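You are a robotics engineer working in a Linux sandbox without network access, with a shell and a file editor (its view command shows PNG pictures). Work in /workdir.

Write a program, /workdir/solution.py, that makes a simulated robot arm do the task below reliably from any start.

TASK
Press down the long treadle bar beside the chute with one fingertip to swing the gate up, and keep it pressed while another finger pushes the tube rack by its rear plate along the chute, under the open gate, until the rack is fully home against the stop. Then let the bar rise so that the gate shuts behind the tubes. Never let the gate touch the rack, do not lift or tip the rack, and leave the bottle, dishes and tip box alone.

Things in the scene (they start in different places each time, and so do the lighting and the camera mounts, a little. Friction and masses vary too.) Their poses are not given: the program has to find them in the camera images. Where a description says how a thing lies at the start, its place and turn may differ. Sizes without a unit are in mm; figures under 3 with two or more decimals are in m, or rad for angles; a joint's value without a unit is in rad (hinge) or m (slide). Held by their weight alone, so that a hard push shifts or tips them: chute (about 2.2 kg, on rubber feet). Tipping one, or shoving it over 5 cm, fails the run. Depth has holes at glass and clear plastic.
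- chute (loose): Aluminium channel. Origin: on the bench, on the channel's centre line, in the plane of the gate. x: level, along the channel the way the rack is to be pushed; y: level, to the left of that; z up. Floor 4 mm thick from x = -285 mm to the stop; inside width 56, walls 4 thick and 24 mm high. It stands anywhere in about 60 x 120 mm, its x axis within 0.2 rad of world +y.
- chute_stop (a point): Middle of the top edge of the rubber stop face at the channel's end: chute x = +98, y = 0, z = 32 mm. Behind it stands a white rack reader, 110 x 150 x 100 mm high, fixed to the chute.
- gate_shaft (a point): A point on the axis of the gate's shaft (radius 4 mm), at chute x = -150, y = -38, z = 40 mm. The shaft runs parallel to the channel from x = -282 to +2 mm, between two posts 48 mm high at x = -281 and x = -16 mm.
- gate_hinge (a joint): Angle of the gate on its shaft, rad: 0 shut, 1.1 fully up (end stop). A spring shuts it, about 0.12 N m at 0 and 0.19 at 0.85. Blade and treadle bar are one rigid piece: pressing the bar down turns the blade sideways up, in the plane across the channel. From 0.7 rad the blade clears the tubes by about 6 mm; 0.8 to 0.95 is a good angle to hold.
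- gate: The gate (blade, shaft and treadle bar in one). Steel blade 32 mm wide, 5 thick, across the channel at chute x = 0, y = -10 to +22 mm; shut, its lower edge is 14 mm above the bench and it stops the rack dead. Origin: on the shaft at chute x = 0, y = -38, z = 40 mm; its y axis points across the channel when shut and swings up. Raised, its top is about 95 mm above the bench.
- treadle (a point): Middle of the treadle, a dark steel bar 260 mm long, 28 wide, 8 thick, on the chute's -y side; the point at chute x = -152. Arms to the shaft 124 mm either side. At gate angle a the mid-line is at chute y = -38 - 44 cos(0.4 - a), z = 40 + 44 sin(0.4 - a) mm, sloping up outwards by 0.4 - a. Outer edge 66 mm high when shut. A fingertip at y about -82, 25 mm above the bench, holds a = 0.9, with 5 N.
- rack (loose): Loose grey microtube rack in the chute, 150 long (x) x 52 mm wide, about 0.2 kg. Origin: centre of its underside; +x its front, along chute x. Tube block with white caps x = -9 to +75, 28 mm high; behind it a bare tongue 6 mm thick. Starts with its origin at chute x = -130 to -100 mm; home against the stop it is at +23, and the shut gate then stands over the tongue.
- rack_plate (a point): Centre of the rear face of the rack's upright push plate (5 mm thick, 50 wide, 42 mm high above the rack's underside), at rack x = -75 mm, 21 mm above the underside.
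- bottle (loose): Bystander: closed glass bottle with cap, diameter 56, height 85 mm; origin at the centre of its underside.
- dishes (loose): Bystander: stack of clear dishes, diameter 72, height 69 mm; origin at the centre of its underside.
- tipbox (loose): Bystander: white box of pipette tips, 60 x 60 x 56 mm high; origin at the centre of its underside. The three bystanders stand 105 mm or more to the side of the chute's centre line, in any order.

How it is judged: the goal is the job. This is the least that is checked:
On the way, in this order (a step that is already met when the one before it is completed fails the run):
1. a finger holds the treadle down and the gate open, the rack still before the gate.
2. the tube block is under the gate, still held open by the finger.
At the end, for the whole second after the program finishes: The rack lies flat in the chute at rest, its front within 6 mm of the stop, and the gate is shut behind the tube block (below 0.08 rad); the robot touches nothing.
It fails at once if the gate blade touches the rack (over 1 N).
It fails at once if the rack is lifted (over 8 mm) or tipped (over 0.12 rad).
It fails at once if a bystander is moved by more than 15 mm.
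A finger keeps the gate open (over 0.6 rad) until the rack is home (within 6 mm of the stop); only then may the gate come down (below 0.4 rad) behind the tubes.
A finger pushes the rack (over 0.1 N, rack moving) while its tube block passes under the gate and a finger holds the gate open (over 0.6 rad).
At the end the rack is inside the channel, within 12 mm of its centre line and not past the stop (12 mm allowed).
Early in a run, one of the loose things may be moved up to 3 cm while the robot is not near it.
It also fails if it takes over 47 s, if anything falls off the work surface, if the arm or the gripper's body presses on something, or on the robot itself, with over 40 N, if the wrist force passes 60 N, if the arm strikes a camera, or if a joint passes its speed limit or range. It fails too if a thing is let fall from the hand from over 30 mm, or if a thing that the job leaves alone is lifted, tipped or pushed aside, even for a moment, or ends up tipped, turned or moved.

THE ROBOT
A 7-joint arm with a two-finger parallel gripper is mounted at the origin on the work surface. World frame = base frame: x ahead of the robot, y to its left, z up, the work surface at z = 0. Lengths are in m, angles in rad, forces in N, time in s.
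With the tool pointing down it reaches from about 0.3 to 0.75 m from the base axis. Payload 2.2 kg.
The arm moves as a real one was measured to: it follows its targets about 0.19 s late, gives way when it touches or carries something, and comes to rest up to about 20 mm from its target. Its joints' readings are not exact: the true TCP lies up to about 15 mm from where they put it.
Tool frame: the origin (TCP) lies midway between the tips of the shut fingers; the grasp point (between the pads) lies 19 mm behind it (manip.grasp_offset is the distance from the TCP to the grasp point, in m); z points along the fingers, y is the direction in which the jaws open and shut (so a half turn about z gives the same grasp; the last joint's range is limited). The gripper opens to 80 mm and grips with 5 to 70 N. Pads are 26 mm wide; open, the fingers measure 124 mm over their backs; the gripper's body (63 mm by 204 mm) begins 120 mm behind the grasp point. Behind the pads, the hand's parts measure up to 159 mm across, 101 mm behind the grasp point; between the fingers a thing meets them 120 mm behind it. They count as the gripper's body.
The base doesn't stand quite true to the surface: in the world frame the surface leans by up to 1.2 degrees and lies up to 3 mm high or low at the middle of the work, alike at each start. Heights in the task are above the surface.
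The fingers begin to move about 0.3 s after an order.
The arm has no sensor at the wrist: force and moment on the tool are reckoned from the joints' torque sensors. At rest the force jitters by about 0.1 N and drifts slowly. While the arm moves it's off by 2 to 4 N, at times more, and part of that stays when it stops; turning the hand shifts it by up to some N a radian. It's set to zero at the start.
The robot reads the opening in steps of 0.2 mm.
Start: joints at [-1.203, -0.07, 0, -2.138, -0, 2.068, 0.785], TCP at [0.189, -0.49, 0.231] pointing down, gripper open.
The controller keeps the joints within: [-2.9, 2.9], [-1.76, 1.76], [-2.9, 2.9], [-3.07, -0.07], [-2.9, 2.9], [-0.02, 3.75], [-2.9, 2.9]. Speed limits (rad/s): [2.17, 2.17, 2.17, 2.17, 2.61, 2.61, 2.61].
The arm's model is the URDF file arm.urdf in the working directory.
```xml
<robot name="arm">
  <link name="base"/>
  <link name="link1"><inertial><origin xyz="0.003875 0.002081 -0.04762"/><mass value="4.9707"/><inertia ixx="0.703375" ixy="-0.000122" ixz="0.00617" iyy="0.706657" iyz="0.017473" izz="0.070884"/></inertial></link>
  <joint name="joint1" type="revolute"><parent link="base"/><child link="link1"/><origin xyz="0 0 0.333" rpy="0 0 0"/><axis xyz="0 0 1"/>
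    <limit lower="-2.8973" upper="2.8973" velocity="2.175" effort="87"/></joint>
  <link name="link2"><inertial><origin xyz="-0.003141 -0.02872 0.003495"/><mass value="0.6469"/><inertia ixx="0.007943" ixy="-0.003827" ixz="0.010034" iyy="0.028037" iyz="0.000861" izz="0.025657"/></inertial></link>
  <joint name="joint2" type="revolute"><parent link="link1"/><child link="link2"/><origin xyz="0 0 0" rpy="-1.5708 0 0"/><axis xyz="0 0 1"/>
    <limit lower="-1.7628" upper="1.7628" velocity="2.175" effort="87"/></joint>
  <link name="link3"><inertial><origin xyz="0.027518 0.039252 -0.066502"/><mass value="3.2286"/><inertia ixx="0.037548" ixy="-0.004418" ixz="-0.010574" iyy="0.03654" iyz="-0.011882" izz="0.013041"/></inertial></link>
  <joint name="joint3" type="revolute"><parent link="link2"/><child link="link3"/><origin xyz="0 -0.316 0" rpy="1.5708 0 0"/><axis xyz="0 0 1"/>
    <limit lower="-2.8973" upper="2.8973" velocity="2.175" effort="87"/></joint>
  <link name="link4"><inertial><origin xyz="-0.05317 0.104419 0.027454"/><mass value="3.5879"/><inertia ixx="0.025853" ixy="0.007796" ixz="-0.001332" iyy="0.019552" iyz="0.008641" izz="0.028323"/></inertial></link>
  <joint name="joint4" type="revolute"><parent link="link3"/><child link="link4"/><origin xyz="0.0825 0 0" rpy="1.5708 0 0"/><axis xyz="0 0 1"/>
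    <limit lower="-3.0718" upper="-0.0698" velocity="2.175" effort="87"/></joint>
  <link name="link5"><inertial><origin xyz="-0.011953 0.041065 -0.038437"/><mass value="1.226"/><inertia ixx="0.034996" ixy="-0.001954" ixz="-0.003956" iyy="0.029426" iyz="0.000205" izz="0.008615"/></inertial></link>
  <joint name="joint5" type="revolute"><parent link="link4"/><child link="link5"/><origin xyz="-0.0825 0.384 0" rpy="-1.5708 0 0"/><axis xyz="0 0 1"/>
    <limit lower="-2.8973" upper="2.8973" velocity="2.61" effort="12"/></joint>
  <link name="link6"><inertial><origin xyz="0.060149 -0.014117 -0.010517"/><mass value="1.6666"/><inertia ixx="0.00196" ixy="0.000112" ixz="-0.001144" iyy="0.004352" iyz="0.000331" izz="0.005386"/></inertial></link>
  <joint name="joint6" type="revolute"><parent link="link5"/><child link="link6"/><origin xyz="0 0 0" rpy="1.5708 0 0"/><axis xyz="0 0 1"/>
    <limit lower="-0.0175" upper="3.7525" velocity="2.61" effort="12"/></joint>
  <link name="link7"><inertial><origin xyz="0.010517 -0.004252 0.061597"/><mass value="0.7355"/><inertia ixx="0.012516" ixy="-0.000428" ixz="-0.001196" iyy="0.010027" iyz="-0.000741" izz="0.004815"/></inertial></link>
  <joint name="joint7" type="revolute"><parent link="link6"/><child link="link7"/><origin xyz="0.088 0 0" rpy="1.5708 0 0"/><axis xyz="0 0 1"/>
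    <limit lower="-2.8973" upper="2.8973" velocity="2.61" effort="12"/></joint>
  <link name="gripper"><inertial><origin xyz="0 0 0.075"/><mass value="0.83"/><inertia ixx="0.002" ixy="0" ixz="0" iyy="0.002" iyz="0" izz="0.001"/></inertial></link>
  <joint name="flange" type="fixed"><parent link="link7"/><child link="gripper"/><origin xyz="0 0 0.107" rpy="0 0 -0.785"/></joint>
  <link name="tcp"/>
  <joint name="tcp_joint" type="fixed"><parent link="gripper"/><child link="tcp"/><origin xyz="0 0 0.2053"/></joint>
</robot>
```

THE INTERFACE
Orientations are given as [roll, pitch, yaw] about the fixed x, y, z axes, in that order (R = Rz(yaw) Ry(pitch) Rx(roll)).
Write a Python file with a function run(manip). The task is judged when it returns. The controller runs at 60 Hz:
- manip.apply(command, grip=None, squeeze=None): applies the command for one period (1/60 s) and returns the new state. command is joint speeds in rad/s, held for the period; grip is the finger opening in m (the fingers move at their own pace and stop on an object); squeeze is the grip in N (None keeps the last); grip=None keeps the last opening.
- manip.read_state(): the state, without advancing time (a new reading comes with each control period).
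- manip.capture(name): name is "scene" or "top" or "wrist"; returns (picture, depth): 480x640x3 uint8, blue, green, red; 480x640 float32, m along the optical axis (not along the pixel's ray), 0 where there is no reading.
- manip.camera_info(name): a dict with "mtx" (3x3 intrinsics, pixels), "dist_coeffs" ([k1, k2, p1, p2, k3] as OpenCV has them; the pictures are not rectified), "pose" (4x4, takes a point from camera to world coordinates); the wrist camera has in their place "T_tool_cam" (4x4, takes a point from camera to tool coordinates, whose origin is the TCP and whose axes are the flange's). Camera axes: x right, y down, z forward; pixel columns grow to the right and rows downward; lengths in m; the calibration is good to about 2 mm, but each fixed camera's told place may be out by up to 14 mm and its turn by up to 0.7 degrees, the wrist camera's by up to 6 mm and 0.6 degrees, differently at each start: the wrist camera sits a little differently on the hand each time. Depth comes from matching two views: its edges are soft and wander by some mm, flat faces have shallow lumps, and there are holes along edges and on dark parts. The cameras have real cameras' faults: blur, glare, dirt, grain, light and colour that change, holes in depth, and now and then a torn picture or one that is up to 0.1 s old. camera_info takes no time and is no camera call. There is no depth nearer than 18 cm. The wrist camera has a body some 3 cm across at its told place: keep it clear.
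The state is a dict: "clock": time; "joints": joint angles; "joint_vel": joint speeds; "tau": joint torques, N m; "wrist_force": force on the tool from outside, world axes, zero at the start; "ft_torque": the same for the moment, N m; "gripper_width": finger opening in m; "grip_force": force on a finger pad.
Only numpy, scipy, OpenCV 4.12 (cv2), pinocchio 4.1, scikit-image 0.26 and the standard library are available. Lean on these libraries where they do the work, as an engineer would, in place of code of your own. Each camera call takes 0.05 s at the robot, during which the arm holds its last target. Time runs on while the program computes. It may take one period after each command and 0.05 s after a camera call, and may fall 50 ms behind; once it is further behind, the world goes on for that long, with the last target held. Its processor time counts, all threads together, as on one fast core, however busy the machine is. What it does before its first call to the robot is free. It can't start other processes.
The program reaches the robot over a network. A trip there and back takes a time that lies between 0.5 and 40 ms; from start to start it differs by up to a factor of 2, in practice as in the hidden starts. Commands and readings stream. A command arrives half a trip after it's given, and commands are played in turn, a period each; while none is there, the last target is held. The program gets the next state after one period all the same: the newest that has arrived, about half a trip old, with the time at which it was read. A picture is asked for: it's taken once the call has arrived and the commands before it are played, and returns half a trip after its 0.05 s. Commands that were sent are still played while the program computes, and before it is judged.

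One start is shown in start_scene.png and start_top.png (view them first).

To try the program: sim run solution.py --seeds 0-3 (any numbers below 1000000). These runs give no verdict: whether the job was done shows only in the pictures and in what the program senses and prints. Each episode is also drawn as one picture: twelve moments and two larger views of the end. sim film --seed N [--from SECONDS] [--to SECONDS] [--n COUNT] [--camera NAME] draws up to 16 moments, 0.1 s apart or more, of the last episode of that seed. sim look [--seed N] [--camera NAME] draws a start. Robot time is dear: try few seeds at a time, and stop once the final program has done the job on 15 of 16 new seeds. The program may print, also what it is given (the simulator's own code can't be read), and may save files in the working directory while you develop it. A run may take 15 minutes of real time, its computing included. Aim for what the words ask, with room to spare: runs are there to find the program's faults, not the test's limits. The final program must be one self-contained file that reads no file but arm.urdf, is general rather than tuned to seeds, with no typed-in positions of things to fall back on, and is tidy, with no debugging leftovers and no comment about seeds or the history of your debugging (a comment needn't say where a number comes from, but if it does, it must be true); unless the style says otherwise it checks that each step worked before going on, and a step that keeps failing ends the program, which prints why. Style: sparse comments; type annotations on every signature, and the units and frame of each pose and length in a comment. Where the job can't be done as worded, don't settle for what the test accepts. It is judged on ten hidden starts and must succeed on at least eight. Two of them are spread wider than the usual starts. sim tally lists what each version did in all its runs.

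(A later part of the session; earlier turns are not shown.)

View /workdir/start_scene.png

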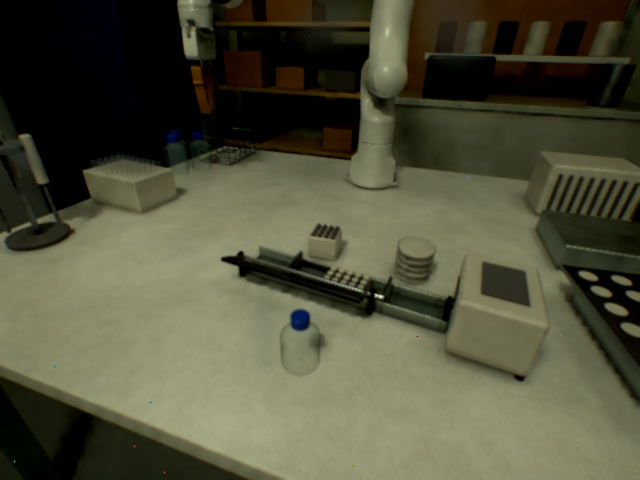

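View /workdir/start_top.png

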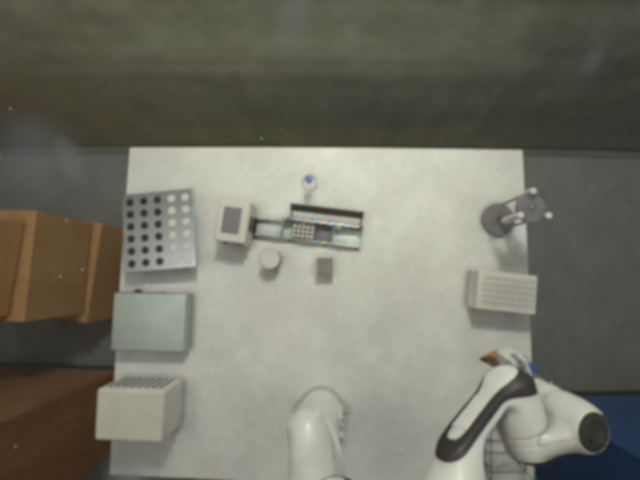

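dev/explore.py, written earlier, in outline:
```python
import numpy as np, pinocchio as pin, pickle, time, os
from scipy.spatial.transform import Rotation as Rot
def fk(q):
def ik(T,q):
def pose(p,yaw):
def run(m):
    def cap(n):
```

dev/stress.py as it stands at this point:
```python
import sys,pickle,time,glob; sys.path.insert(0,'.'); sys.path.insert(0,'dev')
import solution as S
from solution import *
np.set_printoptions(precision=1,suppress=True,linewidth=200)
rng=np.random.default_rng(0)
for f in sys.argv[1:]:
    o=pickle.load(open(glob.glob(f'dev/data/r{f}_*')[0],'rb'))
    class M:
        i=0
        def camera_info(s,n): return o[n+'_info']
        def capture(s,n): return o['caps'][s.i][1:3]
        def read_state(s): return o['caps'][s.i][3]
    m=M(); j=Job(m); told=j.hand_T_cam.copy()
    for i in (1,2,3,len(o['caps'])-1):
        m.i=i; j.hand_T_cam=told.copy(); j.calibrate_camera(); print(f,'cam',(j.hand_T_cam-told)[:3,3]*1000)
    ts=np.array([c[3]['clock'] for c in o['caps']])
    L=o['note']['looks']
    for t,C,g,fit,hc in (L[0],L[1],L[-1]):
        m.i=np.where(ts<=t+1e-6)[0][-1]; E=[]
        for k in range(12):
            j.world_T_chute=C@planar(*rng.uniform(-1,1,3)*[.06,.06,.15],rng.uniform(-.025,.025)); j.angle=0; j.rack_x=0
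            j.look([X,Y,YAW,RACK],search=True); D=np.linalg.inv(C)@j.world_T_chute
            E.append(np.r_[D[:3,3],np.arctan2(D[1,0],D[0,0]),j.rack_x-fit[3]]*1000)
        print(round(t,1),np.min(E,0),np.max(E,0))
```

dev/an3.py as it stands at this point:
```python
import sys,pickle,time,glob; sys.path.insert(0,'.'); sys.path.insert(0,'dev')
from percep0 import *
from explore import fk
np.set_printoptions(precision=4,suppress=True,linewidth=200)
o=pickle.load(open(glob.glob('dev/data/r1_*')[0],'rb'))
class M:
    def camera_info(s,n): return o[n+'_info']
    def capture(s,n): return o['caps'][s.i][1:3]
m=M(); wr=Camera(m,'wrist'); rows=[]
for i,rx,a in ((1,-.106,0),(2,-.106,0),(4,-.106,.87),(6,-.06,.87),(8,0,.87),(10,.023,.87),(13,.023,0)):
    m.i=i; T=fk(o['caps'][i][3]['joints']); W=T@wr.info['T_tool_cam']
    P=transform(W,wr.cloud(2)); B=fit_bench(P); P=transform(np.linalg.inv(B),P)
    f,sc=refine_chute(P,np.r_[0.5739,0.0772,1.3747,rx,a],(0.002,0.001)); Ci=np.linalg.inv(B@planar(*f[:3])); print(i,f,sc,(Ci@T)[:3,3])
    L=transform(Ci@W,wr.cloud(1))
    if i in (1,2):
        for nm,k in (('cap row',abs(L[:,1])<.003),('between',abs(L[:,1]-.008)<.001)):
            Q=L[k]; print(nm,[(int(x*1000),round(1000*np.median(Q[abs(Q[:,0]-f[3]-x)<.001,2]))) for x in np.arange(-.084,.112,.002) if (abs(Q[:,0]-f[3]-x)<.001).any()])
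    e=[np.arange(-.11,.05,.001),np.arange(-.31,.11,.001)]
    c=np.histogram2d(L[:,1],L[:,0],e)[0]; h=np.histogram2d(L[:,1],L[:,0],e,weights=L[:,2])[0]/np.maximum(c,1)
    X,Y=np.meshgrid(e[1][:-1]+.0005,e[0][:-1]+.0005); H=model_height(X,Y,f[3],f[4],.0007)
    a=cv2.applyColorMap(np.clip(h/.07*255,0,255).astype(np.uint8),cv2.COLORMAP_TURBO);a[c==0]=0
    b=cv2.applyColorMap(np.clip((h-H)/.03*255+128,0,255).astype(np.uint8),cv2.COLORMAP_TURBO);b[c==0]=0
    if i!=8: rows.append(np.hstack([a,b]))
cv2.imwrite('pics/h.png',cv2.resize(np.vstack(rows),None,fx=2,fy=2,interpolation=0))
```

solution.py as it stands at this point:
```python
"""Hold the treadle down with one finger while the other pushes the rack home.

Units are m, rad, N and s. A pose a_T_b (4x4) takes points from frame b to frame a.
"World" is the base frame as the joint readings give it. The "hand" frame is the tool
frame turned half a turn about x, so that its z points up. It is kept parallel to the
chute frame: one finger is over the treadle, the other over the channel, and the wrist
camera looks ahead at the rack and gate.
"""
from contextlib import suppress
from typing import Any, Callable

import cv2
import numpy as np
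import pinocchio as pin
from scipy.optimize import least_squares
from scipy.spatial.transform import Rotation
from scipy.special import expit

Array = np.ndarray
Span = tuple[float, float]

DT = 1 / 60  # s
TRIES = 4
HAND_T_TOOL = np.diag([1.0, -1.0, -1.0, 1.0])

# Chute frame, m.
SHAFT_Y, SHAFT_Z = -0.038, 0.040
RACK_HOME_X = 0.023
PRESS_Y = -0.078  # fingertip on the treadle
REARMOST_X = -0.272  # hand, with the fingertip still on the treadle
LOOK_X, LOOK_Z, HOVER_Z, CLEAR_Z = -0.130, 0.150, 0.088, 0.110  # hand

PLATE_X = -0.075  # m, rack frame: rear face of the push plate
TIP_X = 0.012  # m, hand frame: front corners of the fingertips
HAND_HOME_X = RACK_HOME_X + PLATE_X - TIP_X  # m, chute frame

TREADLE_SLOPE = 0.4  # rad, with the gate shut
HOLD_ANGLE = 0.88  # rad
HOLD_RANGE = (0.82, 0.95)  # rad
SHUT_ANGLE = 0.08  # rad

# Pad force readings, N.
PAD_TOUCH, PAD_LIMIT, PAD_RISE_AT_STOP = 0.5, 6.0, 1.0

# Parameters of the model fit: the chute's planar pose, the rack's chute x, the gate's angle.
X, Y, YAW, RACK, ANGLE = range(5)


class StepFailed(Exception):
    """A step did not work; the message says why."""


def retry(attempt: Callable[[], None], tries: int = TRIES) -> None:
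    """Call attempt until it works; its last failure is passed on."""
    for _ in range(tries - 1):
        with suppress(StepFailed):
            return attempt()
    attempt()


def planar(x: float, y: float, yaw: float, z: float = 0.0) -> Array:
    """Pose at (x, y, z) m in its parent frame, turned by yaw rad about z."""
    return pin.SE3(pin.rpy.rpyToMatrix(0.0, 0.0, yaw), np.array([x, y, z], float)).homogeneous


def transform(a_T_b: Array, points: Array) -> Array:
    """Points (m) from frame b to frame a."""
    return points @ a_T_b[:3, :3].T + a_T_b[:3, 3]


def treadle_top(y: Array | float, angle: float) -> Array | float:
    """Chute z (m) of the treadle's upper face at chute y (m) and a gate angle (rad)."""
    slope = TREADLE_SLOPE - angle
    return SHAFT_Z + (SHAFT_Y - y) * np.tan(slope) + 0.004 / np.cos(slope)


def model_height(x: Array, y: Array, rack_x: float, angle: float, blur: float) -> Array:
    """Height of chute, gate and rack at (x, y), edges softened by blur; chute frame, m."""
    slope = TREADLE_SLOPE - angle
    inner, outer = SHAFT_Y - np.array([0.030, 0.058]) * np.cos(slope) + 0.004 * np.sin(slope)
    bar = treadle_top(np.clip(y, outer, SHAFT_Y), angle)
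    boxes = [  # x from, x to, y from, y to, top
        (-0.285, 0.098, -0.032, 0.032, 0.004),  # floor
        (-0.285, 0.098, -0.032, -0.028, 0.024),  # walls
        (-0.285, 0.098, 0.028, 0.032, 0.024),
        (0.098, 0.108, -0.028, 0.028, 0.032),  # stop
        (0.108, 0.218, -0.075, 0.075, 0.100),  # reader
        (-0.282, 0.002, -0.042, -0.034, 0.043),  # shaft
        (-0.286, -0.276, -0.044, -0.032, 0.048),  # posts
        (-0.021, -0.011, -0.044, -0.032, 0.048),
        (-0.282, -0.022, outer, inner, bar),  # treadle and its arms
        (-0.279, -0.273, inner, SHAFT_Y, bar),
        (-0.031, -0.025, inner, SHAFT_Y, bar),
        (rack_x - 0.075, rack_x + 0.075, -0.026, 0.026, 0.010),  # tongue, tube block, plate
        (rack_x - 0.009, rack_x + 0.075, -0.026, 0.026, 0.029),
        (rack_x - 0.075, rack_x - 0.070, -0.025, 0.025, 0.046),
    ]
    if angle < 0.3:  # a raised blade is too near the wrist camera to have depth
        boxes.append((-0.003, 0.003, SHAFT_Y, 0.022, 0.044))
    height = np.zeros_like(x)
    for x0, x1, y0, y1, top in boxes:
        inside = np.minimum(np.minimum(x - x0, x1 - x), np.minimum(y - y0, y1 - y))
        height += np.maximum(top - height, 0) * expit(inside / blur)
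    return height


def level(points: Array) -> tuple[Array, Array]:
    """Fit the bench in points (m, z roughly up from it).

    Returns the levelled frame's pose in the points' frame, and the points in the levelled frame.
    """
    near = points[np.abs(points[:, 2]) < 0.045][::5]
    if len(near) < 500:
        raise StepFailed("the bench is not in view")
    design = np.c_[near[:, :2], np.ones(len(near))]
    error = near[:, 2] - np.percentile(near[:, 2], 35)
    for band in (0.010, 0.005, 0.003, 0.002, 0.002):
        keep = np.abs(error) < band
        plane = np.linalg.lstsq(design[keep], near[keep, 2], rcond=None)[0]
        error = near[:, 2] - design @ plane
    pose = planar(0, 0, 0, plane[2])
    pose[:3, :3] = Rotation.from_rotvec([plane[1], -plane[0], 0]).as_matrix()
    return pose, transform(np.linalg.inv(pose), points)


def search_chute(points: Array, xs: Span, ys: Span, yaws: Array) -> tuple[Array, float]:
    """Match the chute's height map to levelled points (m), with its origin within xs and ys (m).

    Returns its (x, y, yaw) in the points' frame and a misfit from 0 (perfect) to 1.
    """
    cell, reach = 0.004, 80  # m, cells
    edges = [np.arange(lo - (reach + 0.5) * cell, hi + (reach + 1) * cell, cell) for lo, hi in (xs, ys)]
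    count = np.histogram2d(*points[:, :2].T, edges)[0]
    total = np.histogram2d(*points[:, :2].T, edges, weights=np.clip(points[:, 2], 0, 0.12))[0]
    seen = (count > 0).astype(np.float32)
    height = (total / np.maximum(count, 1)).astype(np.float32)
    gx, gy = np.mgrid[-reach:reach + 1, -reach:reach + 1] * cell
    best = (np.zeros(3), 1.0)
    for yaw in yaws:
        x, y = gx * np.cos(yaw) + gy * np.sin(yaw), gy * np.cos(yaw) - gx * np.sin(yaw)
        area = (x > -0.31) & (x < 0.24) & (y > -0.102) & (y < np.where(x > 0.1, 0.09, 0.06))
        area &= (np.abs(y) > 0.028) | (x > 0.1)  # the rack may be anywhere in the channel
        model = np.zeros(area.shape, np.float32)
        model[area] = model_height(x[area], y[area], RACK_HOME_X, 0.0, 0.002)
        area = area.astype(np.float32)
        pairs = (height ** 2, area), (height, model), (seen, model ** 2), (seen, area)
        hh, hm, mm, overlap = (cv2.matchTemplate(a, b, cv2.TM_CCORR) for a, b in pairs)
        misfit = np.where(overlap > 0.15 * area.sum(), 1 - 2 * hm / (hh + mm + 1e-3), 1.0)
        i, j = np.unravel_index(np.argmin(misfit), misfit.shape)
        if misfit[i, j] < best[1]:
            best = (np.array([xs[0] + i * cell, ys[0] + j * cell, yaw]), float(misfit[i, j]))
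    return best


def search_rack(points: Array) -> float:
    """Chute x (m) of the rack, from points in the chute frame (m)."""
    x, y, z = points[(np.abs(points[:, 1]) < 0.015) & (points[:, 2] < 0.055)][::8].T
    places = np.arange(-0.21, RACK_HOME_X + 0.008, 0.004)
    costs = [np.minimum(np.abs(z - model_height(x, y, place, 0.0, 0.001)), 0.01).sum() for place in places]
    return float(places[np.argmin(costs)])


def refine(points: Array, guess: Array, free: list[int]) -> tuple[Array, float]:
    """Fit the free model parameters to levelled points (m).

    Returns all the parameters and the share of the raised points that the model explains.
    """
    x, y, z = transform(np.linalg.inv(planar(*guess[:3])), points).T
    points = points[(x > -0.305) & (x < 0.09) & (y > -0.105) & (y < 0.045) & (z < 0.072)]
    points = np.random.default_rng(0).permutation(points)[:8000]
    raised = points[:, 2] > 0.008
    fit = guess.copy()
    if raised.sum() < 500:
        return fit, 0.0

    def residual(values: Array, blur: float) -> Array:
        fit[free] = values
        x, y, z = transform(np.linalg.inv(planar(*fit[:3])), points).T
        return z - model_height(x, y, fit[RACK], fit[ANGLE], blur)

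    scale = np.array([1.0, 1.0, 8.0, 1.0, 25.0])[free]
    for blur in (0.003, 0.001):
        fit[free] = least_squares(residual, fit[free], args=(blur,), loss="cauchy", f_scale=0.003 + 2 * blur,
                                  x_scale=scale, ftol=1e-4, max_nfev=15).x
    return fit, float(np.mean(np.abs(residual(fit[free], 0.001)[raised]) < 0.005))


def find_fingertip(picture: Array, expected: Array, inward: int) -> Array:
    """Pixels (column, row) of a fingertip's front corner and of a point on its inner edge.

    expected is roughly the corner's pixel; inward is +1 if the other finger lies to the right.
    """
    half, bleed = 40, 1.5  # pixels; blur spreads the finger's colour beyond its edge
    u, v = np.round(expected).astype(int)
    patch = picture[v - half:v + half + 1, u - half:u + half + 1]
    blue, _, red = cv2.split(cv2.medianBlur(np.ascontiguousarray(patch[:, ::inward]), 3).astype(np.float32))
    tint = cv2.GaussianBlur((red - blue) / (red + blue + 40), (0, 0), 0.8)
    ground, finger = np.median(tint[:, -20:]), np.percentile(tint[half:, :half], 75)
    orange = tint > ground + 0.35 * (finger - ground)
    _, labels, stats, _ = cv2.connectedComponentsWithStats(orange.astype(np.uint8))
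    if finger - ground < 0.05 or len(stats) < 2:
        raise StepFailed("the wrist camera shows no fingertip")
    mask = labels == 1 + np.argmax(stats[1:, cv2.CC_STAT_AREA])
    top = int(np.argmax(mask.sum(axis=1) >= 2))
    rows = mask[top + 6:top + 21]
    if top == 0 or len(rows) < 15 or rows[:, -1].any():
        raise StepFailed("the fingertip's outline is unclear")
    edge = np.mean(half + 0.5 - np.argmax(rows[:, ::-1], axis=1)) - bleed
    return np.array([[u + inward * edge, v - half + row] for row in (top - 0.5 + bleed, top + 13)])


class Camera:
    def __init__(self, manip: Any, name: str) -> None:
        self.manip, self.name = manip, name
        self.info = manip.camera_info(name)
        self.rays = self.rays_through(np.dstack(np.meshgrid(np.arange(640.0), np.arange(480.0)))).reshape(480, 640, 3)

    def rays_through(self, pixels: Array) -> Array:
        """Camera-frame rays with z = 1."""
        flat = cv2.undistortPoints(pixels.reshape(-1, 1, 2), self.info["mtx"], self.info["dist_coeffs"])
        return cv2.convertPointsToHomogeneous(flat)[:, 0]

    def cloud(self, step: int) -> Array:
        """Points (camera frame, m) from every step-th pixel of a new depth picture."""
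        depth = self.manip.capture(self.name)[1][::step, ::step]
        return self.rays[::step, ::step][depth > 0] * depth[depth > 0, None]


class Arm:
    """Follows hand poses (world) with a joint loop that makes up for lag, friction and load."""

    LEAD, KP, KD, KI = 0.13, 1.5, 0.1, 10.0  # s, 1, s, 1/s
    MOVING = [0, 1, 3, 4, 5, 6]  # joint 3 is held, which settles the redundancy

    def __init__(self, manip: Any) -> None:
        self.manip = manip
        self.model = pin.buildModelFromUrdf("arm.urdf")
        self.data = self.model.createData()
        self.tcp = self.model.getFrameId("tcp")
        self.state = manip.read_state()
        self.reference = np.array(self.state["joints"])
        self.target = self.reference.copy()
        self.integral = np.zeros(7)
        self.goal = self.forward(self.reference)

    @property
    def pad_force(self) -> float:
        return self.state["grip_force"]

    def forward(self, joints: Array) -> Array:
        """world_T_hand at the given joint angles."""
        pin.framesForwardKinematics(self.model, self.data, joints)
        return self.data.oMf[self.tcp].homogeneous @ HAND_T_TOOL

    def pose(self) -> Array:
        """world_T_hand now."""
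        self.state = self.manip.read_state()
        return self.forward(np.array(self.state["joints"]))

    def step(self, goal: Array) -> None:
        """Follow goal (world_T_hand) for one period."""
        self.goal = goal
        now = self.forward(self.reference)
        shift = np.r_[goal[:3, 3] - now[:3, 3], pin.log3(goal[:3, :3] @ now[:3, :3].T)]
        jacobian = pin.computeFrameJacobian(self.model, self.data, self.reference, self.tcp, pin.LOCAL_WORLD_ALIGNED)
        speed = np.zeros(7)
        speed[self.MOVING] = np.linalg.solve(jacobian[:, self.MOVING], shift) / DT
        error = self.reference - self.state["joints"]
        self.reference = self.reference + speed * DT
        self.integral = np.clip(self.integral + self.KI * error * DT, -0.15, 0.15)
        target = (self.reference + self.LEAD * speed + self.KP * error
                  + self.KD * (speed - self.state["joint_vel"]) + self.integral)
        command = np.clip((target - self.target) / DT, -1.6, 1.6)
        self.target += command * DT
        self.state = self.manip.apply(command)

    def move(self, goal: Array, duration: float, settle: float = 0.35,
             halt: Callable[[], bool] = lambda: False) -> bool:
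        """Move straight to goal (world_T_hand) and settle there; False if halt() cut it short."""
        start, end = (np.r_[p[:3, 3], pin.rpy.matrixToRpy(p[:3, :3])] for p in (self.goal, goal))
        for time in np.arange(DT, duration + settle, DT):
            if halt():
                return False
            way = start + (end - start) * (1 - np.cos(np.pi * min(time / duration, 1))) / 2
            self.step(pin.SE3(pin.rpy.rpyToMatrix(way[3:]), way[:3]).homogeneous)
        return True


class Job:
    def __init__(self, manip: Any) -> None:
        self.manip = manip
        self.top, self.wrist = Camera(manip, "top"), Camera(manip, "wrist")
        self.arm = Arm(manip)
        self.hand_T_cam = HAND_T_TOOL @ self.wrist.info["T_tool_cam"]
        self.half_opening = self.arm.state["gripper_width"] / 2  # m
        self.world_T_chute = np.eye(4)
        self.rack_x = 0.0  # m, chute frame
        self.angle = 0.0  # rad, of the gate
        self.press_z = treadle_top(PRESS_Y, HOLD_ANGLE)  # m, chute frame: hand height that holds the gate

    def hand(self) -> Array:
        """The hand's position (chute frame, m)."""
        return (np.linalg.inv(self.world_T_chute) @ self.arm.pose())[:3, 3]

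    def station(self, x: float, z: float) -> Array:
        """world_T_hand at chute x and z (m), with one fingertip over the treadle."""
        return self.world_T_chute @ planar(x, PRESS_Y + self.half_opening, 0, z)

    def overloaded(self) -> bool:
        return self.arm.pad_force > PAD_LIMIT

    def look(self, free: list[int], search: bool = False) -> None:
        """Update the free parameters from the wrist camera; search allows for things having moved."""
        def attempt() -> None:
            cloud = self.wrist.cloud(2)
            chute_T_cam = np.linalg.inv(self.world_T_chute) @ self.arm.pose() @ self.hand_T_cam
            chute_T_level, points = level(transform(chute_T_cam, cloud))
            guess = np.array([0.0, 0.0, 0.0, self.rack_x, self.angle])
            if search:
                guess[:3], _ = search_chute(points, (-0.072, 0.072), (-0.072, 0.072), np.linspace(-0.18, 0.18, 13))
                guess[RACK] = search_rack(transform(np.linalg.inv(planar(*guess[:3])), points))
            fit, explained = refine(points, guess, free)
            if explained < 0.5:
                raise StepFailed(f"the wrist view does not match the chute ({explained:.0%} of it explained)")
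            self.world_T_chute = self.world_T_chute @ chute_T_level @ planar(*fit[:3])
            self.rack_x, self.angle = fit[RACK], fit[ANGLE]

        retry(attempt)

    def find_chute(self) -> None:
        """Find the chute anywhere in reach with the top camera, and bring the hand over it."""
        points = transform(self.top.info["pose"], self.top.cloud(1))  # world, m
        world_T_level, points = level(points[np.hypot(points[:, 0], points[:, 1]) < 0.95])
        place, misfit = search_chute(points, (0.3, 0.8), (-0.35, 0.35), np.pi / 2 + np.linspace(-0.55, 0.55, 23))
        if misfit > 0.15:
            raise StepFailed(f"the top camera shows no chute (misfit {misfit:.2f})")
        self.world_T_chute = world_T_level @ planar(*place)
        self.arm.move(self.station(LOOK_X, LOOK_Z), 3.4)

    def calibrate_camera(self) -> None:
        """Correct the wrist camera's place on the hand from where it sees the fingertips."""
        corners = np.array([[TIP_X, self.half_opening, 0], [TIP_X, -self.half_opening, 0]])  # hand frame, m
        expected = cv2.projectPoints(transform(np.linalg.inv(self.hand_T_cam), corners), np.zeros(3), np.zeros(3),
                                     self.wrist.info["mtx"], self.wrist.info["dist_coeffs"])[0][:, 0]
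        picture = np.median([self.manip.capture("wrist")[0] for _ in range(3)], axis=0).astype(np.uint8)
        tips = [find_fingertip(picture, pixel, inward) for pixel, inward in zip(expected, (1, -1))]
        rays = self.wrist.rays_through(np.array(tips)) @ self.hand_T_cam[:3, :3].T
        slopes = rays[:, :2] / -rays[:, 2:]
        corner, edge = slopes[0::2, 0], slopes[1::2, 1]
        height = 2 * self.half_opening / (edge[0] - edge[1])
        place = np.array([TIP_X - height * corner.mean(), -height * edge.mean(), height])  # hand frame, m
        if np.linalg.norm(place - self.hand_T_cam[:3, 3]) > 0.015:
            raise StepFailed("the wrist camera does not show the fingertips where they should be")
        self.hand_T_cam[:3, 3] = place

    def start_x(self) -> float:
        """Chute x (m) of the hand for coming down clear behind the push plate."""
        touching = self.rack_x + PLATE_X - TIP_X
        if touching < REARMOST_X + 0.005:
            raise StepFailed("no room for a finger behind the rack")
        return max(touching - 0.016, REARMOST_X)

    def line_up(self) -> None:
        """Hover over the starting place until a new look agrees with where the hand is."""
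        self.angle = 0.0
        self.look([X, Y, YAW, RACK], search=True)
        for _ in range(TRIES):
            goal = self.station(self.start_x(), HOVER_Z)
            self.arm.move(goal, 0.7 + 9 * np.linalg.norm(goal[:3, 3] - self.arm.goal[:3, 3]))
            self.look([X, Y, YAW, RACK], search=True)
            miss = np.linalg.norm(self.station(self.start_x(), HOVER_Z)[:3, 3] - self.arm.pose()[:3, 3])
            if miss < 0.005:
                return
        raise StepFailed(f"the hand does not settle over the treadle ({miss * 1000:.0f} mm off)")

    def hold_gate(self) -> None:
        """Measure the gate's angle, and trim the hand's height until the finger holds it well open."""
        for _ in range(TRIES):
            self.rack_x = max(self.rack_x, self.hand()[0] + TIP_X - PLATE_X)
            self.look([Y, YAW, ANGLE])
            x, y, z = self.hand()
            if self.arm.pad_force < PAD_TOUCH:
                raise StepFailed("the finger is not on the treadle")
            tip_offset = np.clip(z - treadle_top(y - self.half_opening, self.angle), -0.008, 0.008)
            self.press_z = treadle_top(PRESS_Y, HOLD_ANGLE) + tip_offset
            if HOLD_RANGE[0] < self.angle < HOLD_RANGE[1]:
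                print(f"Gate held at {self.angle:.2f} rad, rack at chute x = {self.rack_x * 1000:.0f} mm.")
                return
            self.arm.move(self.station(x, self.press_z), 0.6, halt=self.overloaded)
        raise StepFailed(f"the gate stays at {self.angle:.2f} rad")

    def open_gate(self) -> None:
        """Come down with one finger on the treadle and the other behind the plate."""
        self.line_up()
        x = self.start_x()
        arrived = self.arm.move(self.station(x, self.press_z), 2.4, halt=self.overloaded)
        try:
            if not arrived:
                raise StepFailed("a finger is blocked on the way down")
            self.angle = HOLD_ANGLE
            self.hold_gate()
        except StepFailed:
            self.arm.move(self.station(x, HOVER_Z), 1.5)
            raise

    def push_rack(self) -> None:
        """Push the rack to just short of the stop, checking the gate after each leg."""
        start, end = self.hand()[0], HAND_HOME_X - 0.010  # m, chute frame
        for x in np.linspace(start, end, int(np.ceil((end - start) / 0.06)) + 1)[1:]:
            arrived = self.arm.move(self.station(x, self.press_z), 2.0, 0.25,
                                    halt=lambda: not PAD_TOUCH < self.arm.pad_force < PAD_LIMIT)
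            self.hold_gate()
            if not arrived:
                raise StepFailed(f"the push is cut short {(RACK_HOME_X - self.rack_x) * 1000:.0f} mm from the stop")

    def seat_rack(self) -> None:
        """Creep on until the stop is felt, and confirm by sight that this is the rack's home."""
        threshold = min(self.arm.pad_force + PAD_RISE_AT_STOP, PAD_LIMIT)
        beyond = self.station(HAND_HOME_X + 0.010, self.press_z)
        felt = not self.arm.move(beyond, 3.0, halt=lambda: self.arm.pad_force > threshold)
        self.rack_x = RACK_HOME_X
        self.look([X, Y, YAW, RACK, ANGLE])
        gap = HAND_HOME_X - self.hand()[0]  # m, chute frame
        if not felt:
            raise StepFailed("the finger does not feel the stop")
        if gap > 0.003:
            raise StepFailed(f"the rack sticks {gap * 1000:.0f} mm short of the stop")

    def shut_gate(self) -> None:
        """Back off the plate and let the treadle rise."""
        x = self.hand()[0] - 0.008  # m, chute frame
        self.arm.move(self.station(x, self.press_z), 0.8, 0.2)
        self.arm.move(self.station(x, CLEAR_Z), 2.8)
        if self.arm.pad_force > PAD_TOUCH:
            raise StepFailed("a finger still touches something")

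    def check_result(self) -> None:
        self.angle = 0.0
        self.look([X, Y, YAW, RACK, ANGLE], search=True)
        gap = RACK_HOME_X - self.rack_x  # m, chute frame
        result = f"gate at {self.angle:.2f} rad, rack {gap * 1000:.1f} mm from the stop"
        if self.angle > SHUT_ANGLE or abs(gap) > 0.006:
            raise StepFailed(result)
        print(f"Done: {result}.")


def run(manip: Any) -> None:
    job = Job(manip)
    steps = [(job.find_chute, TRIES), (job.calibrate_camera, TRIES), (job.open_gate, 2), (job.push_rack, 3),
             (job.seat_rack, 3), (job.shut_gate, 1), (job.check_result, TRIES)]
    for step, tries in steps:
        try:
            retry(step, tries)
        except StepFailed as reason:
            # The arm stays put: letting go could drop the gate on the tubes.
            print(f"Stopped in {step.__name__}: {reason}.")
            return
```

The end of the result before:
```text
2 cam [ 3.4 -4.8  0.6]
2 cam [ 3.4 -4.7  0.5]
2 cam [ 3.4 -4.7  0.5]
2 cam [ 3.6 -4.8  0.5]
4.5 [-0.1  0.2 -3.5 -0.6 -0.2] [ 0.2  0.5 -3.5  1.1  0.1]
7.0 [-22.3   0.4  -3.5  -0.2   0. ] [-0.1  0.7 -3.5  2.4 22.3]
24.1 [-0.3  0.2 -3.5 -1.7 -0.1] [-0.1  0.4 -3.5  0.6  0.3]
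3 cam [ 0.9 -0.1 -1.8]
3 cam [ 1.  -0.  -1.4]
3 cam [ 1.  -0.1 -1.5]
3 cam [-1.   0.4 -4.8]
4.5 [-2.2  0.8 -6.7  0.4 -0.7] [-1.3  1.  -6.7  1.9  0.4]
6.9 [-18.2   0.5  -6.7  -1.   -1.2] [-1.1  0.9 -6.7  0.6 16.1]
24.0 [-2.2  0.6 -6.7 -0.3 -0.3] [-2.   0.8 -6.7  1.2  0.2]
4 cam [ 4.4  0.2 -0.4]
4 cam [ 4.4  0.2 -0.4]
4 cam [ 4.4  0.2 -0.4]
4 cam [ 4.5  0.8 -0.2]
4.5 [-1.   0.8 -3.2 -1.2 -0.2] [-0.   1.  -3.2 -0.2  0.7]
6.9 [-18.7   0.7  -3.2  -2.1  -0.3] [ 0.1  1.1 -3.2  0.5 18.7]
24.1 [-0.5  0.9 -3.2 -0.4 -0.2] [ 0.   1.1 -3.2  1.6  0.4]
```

```bash
cd /workdir; python3 - <<'EOF'
s=open('solution.py').read()
a=s.index("    def cloud(self"); b=s.index("class Arm")
s=s[:a]+'''    def cloud(self, step: int) -> Array:
        """Points (camera frame, m) from every step-th pixel of a new depth picture."""
        depth = self.manip.capture(self.name)[1]
        jump = cv2.morphologyEx(cv2.medianBlur(depth, 3), cv2.MORPH_GRADIENT, np.ones((3, 3), np.uint8))
        sound = ((depth > 0) & (jump < JUMP * depth))[::step, ::step]  # soft edges smear points into shadows
        return self.rays[::step, ::step][sound] * depth[::step, ::step][sound, None]


'''+s[b:]
s=s.replace("TRIES = 4\n","TRIES = 4\nJUMP = 0.03\n")
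open('solution.py','w').write(s)
s=open('dev/stress.py').read()
s=s.replace("rng=np","import os; S.JUMP=float(os.environ.get('J',getattr(S,'JUMP',0)))\nrng=np").replace("for i in (1,2,3,len(o['caps'])-1)","for i in (1,)").replace("range(12)","range(20)")
s=s.replace("        print(round(t,1),np.min(E,0),np.max(E,0))","        print(round(t,1),np.min(E,0),np.max(E,0),'rack',round(j.rack_x*1000,1),'expl',round(EX[-1],2))")
s=s.replace("rng=np","EX=[];_r=S.refine\ndef rr(*a):\n    r=_r(*a);EX.append(r[1]);return r\nS.refine=rr\nrng=np")
s+='''    for k,(t,C,g,fit,hc) in enumerate(L[2:-1]):
        m.i=np.where(ts<=t+1e-6)[0][-1]; j.world_T_chute=C; j.angle=.88; j.rack_x=g[3]; last=k==len(L)-4
        j.look([X,Y,YAW,RACK,ANGLE] if last else [Y,YAW,ANGLE]); D=np.linalg.inv(C)@j.world_T_chute
        print('  pressed',round(t,1),round(j.angle,3),round(fit[4],3),j.hand()*1000,round(np.arctan2(D[1,0],D[0,0]),3),round(j.rack_x*1000,1),round(EX[-1],2))
    m.i=0; P=transform(j.top.info['pose'],j.top.cloud(1)); _,P=level(P[np.hypot(P[:,0],P[:,1])<.95]); r=search_chute(P,(.3,.8),(-.35,.35),np.pi/2+np.linspace(-.55,.55,23)); print('top',r[0]*1000,r[1])
'''
open('dev/stress.py','w').write(s)
EOF
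export OMP_NUM_THREADS=1; for J in 0.02 0.035 0.06; do (J=$J python3 dev/stress.py 2 3 4 > /tmp/s$J.txt 2>&1 &) ; done; sleep 75; tail -n 40 /tmp/s0.*.txt
```

```text
==> /tmp/s0.02.txt <==
2 cam [ 3.4 -4.8  0.6]
4.5 [-0.4 -0.  -3.5 -0.8 -0.4] [-0.1  0.1 -3.4  0.8  0.4] rack -122.2 expl 0.83
7.0 [-24.7   0.5  -3.5   1.4  -0.5] [ 0.4  0.9 -3.4  3.8 24.5] rack -121.0 expl 0.85
24.1 [-0.7  0.  -3.4 -0.6 -0.1] [-0.4  0.2 -3.4  1.5  0.5] rack 22.3 expl 0.84
  pressed 9.9 0.75 0.741 [-224.9  -39.    26.9] 0.003 -120.9 0.78
  pressed 10.9 0.918 0.918 [-224.9  -38.1   19.4] 0.001 -120.9 0.84
  pressed 13.3 0.91 0.899 [-175.1  -36.8   20.8] 0.009 -87.6 0.77
  pressed 15.7 0.909 0.91 [-124.1  -37.2   20.6] 0.001 -37.1 0.77
  pressed 18.0 0.926 0.916 [-74.  -36.7  20.7] 0.008 13.3 0.77
  pressed 19.8 0.899 0.905 [-61.2 -37.7  21.2] 0.001 25.2 0.73
top [ 468.    82.  1770.8] 0.007076084613800049
3 cam [ 0.9 -0.1 -1.8]
4.5 [-0.1  0.1 -3.7 -0.2 -0.8] [ 0.7  0.3 -3.7  1.   0.3] rack -127.8 expl 0.82
6.9 [-21.3   0.1  -3.7   0.8  -1.4] [ 1.2  0.6 -3.7  3.6 21. ] rack -128.4 expl 0.86
24.0 [-0.8 -0.1 -3.7  1.3  0.1] [-0.5  0.  -3.7  2.3  0.8] rack 22.7 expl 0.85
  pressed 9.8 0.754 0.74 [-231.1  -39.    27.4] 0.001 -127.7 0.81
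  pressed 10.8 0.921 0.919 [-230.9  -38.3   19.8] 0.0 -127.7 0.87
  pressed 13.2 0.921 0.908 [-178.3  -36.4   21.3] 0.006 -90.8 0.79
  pressed 15.6 0.914 0.914 [-125.8  -37.2   21.3] 0.004 -38.7 0.8
  pressed 17.9 0.905 0.903 [-73.5 -38.1  21.3] 0.005 13.6 0.78
  pressed 19.7 0.904 0.895 [-61.6 -37.3  22.2] 0.008 25.5 0.76
top [ 460.   142.  1620.8] 0.008001208305358887
4 cam [ 4.4  0.2 -0.4]
4.5 [-1.3 -0.  -3.4 -1.5  0.7] [-0.7  0.3 -3.4 -0.2  1.5] rack -112.1 expl 0.82
6.9 [-18.7  -0.2  -3.4  -2.2  -1.2] [ 0.7  0.2 -3.4  0.8 18.4] rack -113.6 expl 0.86
24.1 [-0.8 -0.1 -3.4 -0.2  0.3] [-0.3  0.2 -3.4  1.7  0.6] rack 22.8 expl 0.85
  pressed 9.8 0.785 0.772 [-216.5  -39.2   27.3] 0.004 -112.9 0.79
  pressed 10.8 0.896 0.9 [-216.4  -38.8   22.1] -0.007 -112.9 0.82
  pressed 13.2 0.909 0.902 [-168.8  -37.6   22.4] 0.002 -81.9 0.78
  pressed 15.5 0.901 0.902 [-120.9  -38.2   22.5] 0.002 -33.7 0.79
  pressed 17.9 0.914 0.912 [-73.4 -36.9  22.9] 0.007 13.8 0.76
  pressed 19.8 0.895 0.89 [-61.5 -38.4  22.9] 0.007 25.0 0.76
top [ 596.    22.  1420.8] 0.007882416248321533

==> /tmp/s0.035.txt <==
2 cam [ 3.4 -4.8  0.6]
4.5 [-0.5  0.2 -3.4 -0.7 -0.4] [ 0.1  0.3 -3.4  0.8  0.5] rack -121.9 expl 0.79
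7.0 [-22.8   0.4  -3.5  -0.   -0.4] [ 0.3  0.7 -3.4  2.4 22.6] rack -120.7 expl 0.84
24.1 [-0.8  0.1 -3.4 -0.4  0.1] [-0.4  0.3 -3.4  1.2  0.6] rack 22.8 expl 0.8
  pressed 9.9 0.753 0.741 [-224.8  -38.9   26.9] -0.001 -120.9 0.76
  pressed 10.9 0.92 0.918 [-225.   -37.9   19.4] 0.001 -120.9 0.81
  pressed 13.3 0.909 0.899 [-174.9  -36.8   20.8] 0.005 -87.6 0.74
  pressed 15.7 0.913 0.91 [-124.1  -37.1   20.6] -0.0 -37.1 0.75
  pressed 18.0 0.92 0.916 [-74.  -37.   20.7] 0.006 13.3 0.73
  pressed 19.8 0.899 0.905 [-61.1 -37.6  21.2] -0.005 25.3 0.71
top [ 468.    82.  1770.8] 0.009776651859283447
3 cam [ 0.9 -0.1 -1.8]
4.5 [-0.5  0.1 -3.7 -0.5  0.1] [-0.4  0.3 -3.7  1.1  0.7] rack -126.8 expl 0.78
6.9 [-20.8   0.2  -3.7   0.5  -1.1] [ 0.8  0.5 -3.7  2.3 20.5] rack -128.7 expl 0.84
24.0 [-0.8 -0.1 -3.7  0.8 -0.1] [-0.3  0.1 -3.7  2.   0.9] rack 23.0 expl 0.82
  pressed 9.8 0.755 0.74 [-231.1  -38.8   27.4] 0.003 -127.7 0.78
  pressed 10.8 0.919 0.919 [-230.9  -38.1   19.8] 0.001 -127.7 0.86
  pressed 13.2 0.914 0.908 [-178.2  -36.8   21.3] 0.003 -90.8 0.76
  pressed 15.6 0.912 0.914 [-125.8  -37.1   21.3] 0.004 -38.7 0.78
  pressed 17.9 0.911 0.903 [-73.5 -37.5  21.3] 0.003 13.6 0.75
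  pressed 19.7 0.906 0.895 [-61.3 -36.9  22.2] 0.004 25.8 0.74
top [ 460.   142.  1620.8] 0.010307073593139648
4 cam [ 4.4  0.2 -0.4]
4.5 [-0.8  0.1 -3.4 -1.5  0.4] [-0.4  0.2 -3.3 -0.5  0.9] rack -112.5 expl 0.8
6.9 [-19.   -0.   -3.4  -1.4  -0.6] [ 0.3  0.4 -3.4  1.4 18.9] rack -112.7 expl 0.82
24.1 [-0.7  0.1 -3.4 -0.  -0.1] [-0.   0.4 -3.4  2.3  0.6] rack 22.9 expl 0.82
  pressed 9.8 0.786 0.772 [-216.4  -39.1   27.3] 0.003 -112.9 0.77
  pressed 10.8 0.906 0.9 [-216.6  -37.9   22.1] -0.002 -112.9 0.79
  pressed 13.2 0.903 0.902 [-168.7  -37.9   22.4] -0.002 -81.9 0.76
  pressed 15.5 0.903 0.902 [-120.8  -37.9   22.5] -0.001 -33.7 0.77
  pressed 17.9 0.908 0.912 [-73.1 -37.1  22.9] 0.001 13.8 0.74
  pressed 19.8 0.896 0.89 [-61.5 -38.1  22.9] 0.005 25.2 0.72
top [ 596.    22.  1420.8] 0.010174274444580078

==> /tmp/s0.06.txt <==
2 cam [ 3.4 -4.8  0.6]
4.5 [-0.5  0.4 -3.4 -0.4  0.1] [-0.2  0.5 -3.4  0.7  0.6] rack -121.7 expl 0.74
7.0 [-22.7   0.3  -3.5  -0.7  -0.2] [-0.1  0.7 -3.4  1.5 22.6] rack -120.9 expl 0.8
24.1 [-0.8  0.1 -3.4 -1.6 -0.1] [-0.4  0.4 -3.4  0.2  0.7] rack 22.5 expl 0.76
  pressed 9.9 0.748 0.741 [-224.7  -39.    26.9] -0.001 -120.9 0.73
  pressed 10.9 0.917 0.918 [-225.1  -37.8   19.4] 0.004 -120.9 0.79
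  pressed 13.3 0.899 0.899 [-174.8  -37.2   20.8] 0.002 -87.6 0.73
  pressed 15.7 0.908 0.91 [-124.1  -37.    20.6] -0.0 -37.1 0.74
  pressed 18.0 0.912 0.916 [-73.6 -37.   20.7] -0.002 13.3 0.73
  pressed 19.8 0.91 0.905 [-61.7 -36.9  21.2] 0.002 24.7 0.7
top [ 468.    82.  1770.8] 0.012838125228881836
3 cam [ 0.9 -0.1 -1.8]
4.5 [-0.4  0.3 -3.7 -0.1 -0.7] [ 0.5  0.6 -3.7  1.5  0.2] rack -127.8 expl 0.73
6.9 [-20.1  -0.2  -3.7  -2.5  -1.5] [ 1.2  0.4 -3.7  0.9 19.8] rack -128.2 expl 0.8
24.0 [-0.6  0.1 -3.7 -0.3 -0.3] [-0.1  0.3 -3.7  1.7  0.4] rack 22.6 expl 0.77
  pressed 9.8 0.752 0.74 [-231.2  -38.7   27.4] 0.004 -127.7 0.79
  pressed 10.8 0.922 0.919 [-231.   -37.8   19.8] 0.002 -127.7 0.84
  pressed 13.2 0.91 0.908 [-178.1  -36.8   21.3] 0.002 -90.8 0.74
  pressed 15.6 0.911 0.914 [-125.7  -36.9   21.3] 0.001 -38.7 0.76
  pressed 17.9 0.911 0.903 [-73.6 -37.4  21.3] 0.006 13.6 0.75
  pressed 19.7 0.897 0.895 [-61.6 -37.2  22.2] 0.002 25.3 0.73
top [ 464.   142.  1620.8] 0.014105021953582764
4 cam [ 4.4  0.2 -0.4]
4.5 [-0.7  0.1 -3.4 -1.6  0.1] [-0.3  0.4 -3.4  0.4  0.6] rack -112.6 expl 0.74
6.9 [-18.2  -0.2  -3.4  -2.8  -0.8] [ 0.5  0.5 -3.4  0.9 17.7] rack -113.7 expl 0.78
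24.1 [-0.5  0.3 -3.4 -0.9 -0.3] [-0.2  0.5 -3.4  1.4  0.4] rack 22.8 expl 0.78
  pressed 9.8 0.779 0.772 [-216.2  -39.5   27.3] -0.001 -112.9 0.76
  pressed 10.8 0.902 0.9 [-216.6  -38.    22.1] -0.001 -112.9 0.77
  pressed 13.2 0.902 0.902 [-168.8  -37.7   22.4] 0.002 -81.9 0.74
  pressed 15.5 0.899 0.902 [-120.7  -37.9   22.5] -0.003 -33.7 0.75
  pressed 17.9 0.918 0.912 [-73.  -36.2  22.9] -0.001 13.8 0.72
  pressed 19.8 0.892 0.89 [-60.7 -38.2  22.9] 0.005 25.6 0.72
top [ 596.    22.  1420.8] 0.011181533336639404
```

```bash
cd /workdir; sed -i 's/^JUMP = 0.03/JUMP = 0.035/' solution.py; cat > dev/an5.py <<'EOF'
import sys,pickle,time,glob; sys.path.insert(0,'.'); sys.path.insert(0,'dev')
from solution import *
from explore import fk
np.set_printoptions(precision=1,suppress=True,linewidth=200)
rng=np.random.default_rng(0);rows=[]
for f in sys.argv[1:]:
    o=pickle.load(open(glob.glob(f'dev/data/r{f}_*')[0],'rb'))
    class M:
        def camera_info(s,n): return o[n+'_info']
        def capture(s,n): return o['caps'][s.i][1:3]
    m=M(); wr=Camera(m,'wrist'); ts=np.array([c[3]['clock'] for c in o['caps']])
    t,C,g,fit,hc=o['note']['looks'][1]
    m.i=i=np.where(ts<=t+1e-6)[0][-1]; P=transform(np.linalg.inv(C)@fk(o['caps'][i][3]['joints'])@HAND_T_TOOL@hc,wr.cloud(2))
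    for k in range(10):
        D=planar(*rng.uniform(-1,1,3)*[.06,.06,.15]); g,mis=search_chute(transform(D,P),(-.072,.072),(-.072,.072),np.linspace(-.18,.18,13))
        E=np.linalg.inv(D)@planar(*g); print(E[:2,3]*1000,round(E[1,0],3),round(mis,3))
    x,y,z=P.T; k=(x>-.33)&(y>-.105)&(y<.045)&(z<.072); x,y,z=P[k].T
    print(np.array([np.log1p(((z-model_height(x-d,y,fit[3]-d,0,.001))/.005)**2).sum() for d in np.arange(-.04,.021,.004)]))
    print(np.array([np.log1p(((z-model_height(x-d,y,fit[3]-d,0,.003))/.009)**2).sum() for d in np.arange(-.04,.021,.004)]))
    e=[np.arange(-.11,.07,.002),np.arange(-.36,-.05,.002)]
    c=np.histogram2d(P[:,1],P[:,0],e)[0]; h=np.histogram2d(P[:,1],P[:,0],e,weights=P[:,2])[0]/np.maximum(c,1)
    a=cv2.applyColorMap(np.clip(h/.1*255,0,255).astype(np.uint8),cv2.COLORMAP_TURBO);a[c==0]=0; rows.append(a)
cv2.imwrite('pics/h.png',cv2.resize(np.hstack(rows),None,fx=4,fy=4,interpolation=0))
EOF
python3 dev/an5.py 2 4
```

View /workdir/pics/h.png

```text
[-20.2  -3.2] -0.012 0.049
[-2.2 -1.3] -0.004 0.044
[-0.8 -3.5] -0.013 0.047
[-20.3  -0.9] -0.001 0.046
[-23.1  -2.4] -0.009 0.048
[-1.1 -3.6] -0.012 0.049
[ 0.4 -2.7] -0.008 0.043
[-23.1  -3.5] -0.014 0.048
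[-6.1 -1.1] 0.001 0.05
[-1.6  1.8] 0.015 0.049
[8513.4 8120.9 7605.2 7153.9 7009.5 6994.9 7053.  7045.2 6947.4 6862.9 6677.1 7031.8 7546.1 7943.2 8310.4 8610.2]
[9002.8 8680.4 8307.2 7985.8 7796.7 7734.4 7732.4 7725.8 7686.7 7614.8 7555.5 7683.7 7920.7 8160.8 8400.2 8597.4]
[ 1.7 -2.5] -0.011 0.043
[-26.6  -0.6] -0.003 0.047
[ 1.3 -2.9] -0.01 0.041
[-18.9  -1.6] -0.007 0.045
[ 0.7 -0.5] 0.003 0.041
[-3.  -3.2] -0.007 0.047
[-2.1  0.3] 0.004 0.039
[-13.    1.1] 0.012 0.05
[-0.4  2. ] 0.015 0.045
[ 0.9 -3.6] -0.016 0.041
[8476.  8171.4 7879.8 7663.5 7426.8 7250.  7242.3 7189.8 7103.7 6991.  6799.9 7170.4 7739.  8212.7 8612.4 8954.6]
[9158.5 8934.5 8690.8 8461.6 8271.8 8142.3 8076.2 8027.9 7961.3 7875.9 7820.  7960.3 8227.6 8510.4 8788.2 9027.2]
```

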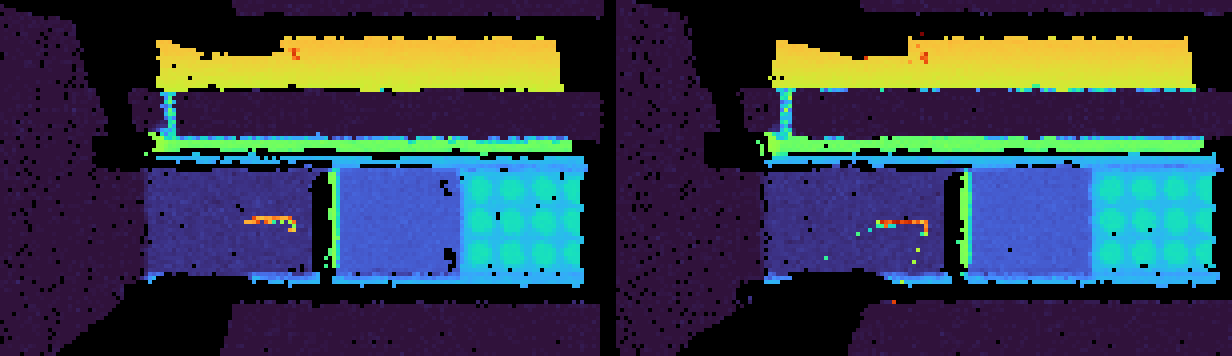

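```bash
cd /workdir; python3 - <<'EOF'
s=open('solution.py').read()
def rep(a,b):
    global s
    assert s.count(a)==1,a
    s=s.replace(a,b)
a=s.index("def search_rack"); b=s.index("def find_fingertip")
s=s[:a]+'''def sample_chute(points: Array, params: Array, count: int) -> Array:
    """Up to count of the levelled points (m) on and around the channel and treadle."""
    x, y, z = transform(np.linalg.inv(planar(*params[:3])), points).T
    near = (x > -0.32) & (x < 0.09) & (y > -0.105) & (y < 0.045) & (z < 0.072)
    return np.random.default_rng(0).permutation(points[near])[:count]


def height_errors(points: Array, params: Array, blur: float) -> Array:
    """Heights (m) of levelled points above the model."""
    x, y, z = transform(np.linalg.inv(planar(*params[:3])), points).T
    return z - model_height(x, y, params[RACK], params[ANGLE], blur)


def scan(points: Array, guess: Array, direction: list[float], offsets: Array) -> Array:
    """Of the model parameters guess + offset (m) * direction, those that suit levelled points best."""
    points = sample_chute(points, guess, 5000)
    return min(guess + np.outer(offsets, direction),
               key=lambda params: np.log1p((height_errors(points, params, 0.001) / 0.002) ** 2).sum())


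def refine(points: Array, guess: Array, free: list[int]) -> tuple[Array, float]:
    """Fit the free model parameters to levelled points (m).

    Returns all the parameters and the share of the raised points that the model explains.
    """
    points = sample_chute(points, guess, 8000)
    raised = points[points[:, 2] > 0.008]
    if len(raised) < 500:
        raise StepFailed("the wrist camera gives too little depth on the chute")
    fit = guess.copy()

    def residual(values: Array, blur: float) -> Array:
        fit[free] = values
        return height_errors(points, fit, blur)

    scale = np.array([1.0, 1.0, 8.0, 1.0, 25.0])[free]
    for blur in (0.003, 0.001):
        fit[free] = least_squares(residual, fit[free], args=(blur,), loss="cauchy", f_scale=0.003 + 2 * blur,
                                  x_scale=scale, ftol=1e-4, max_nfev=15).x
    return fit, float(np.mean(np.abs(height_errors(raised, fit, 0.001)) < 0.005))


'''+s[b:]
rep('''                guess[RACK] = search_rack(transform(np.linalg.inv(planar(*guess[:3])), points))
''','''                guess = scan(points, guess, [0, 0, 0, 1, 0], np.arange(-0.22, 0.06, 0.005) - self.rack_x)
                # The treadle's end casts a depth shadow, so the search is vague along the channel.
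                along = [np.cos(guess[YAW]), np.sin(guess[YAW]), 0, -1, 0]
                guess = scan(points, guess, along, np.linspace(-0.04, 0.04, 21))
''')
rep("JUMP = 0.035\n",""); rep("JUMP * depth","0.035 * depth")
open('solution.py','w').write(s)
EOF
export OMP_NUM_THREADS=1; sed -i 's/range(20)/range(40)/' dev/stress.py; for f in 2 3 4; do python3 dev/stress.py $f > /tmp/q$f.txt 2>&1 & done; wait; cat /tmp/q?.txt
```

```text
2 cam [ 3.4 -4.8  0.6]
4.5 [-0.5  0.1 -3.4 -1.1 -0.4] [ 0.1  0.4 -3.4  0.7  0.4] rack -122.0 expl 0.79
7.0 [-1.   0.3 -3.5 -0.1 -0.5] [ 0.5  0.8 -3.4  2.5  1. ] rack -120.5 expl 0.83
24.1 [-0.8  0.1 -3.4 -1.2  0. ] [-0.4  0.2 -3.4  0.9  0.6] rack 22.5 expl 0.8
  pressed 9.9 0.755 0.741 [-224.9  -38.7   26.9] 0.002 -120.9 0.76
  pressed 10.9 0.918 0.918 [-225.   -37.9   19.4] 0.001 -120.9 0.8
  pressed 13.3 0.91 0.899 [-175.   -36.7   20.8] 0.006 -87.6 0.74
  pressed 15.7 0.913 0.91 [-124.1  -37.1   20.6] -0.0 -37.1 0.75
  pressed 18.0 0.92 0.916 [-74.  -37.   20.7] 0.006 13.3 0.73
  pressed 19.8 0.899 0.905 [-61.1 -37.6  21.2] -0.005 25.3 0.71
top [ 468.    82.  1770.8] 0.009776651859283447
3 cam [ 0.9 -0.1 -1.8]
4.5 [-0.5  0.1 -3.7 -0.7  0.1] [-0.1  0.3 -3.7  0.9  0.6] rack -127.2 expl 0.79
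6.9 [-0.3  0.1 -3.7 -0.4 -1.4] [ 1.1  0.5 -3.7  2.6  0.1] rack -127.9 expl 0.83
24.0 [-0.8 -0.1 -3.7  0.7 -0.3] [-0.3  0.1 -3.7  2.   0.9] rack 23.0 expl 0.82
  pressed 9.8 0.756 0.74 [-231.2  -38.7   27.4] 0.004 -127.7 0.79
  pressed 10.8 0.921 0.919 [-230.9  -38.1   19.8] -0.001 -127.7 0.86
  pressed 13.2 0.915 0.908 [-178.2  -36.7   21.3] 0.004 -90.8 0.75
  pressed 15.6 0.912 0.914 [-125.8  -37.1   21.3] 0.004 -38.7 0.78
  pressed 17.9 0.911 0.903 [-73.5 -37.5  21.3] 0.003 13.6 0.75
  pressed 19.7 0.906 0.895 [-61.3 -36.9  22.2] 0.004 25.8 0.74
top [ 460.   142.  1620.8] 0.010307073593139648
4 cam [ 4.4  0.2 -0.4]
4.5 [-1.1  0.1 -3.4 -1.4  0.3] [-0.3  0.3 -3.3 -0.2  1. ] rack -112.3 expl 0.79
6.9 [-0.9  0.  -3.4 -1.3 -0.6] [ 0.4  0.4 -3.4  1.1  0.8] rack -113.3 expl 0.83
24.1 [-0.8  0.1 -3.4  0.1 -0.3] [-0.   0.3 -3.4  2.2  0.6] rack 22.8 expl 0.82
  pressed 9.8 0.784 0.772 [-216.4  -39.3   27.3] 0.002 -112.9 0.78
  pressed 10.8 0.907 0.9 [-216.6  -37.7   22.1] 0.0 -112.9 0.79
  pressed 13.2 0.903 0.902 [-168.7  -37.9   22.4] -0.002 -81.9 0.76
  pressed 15.5 0.903 0.902 [-120.8  -37.9   22.5] -0.001 -33.7 0.77
  pressed 17.9 0.908 0.912 [-73.1 -37.1  22.9] 0.001 13.8 0.74
  pressed 19.8 0.896 0.89 [-61.5 -38.1  22.9] 0.005 25.2 0.72
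top [ 596.    22.  1420.8] 0.010174274444580078
```

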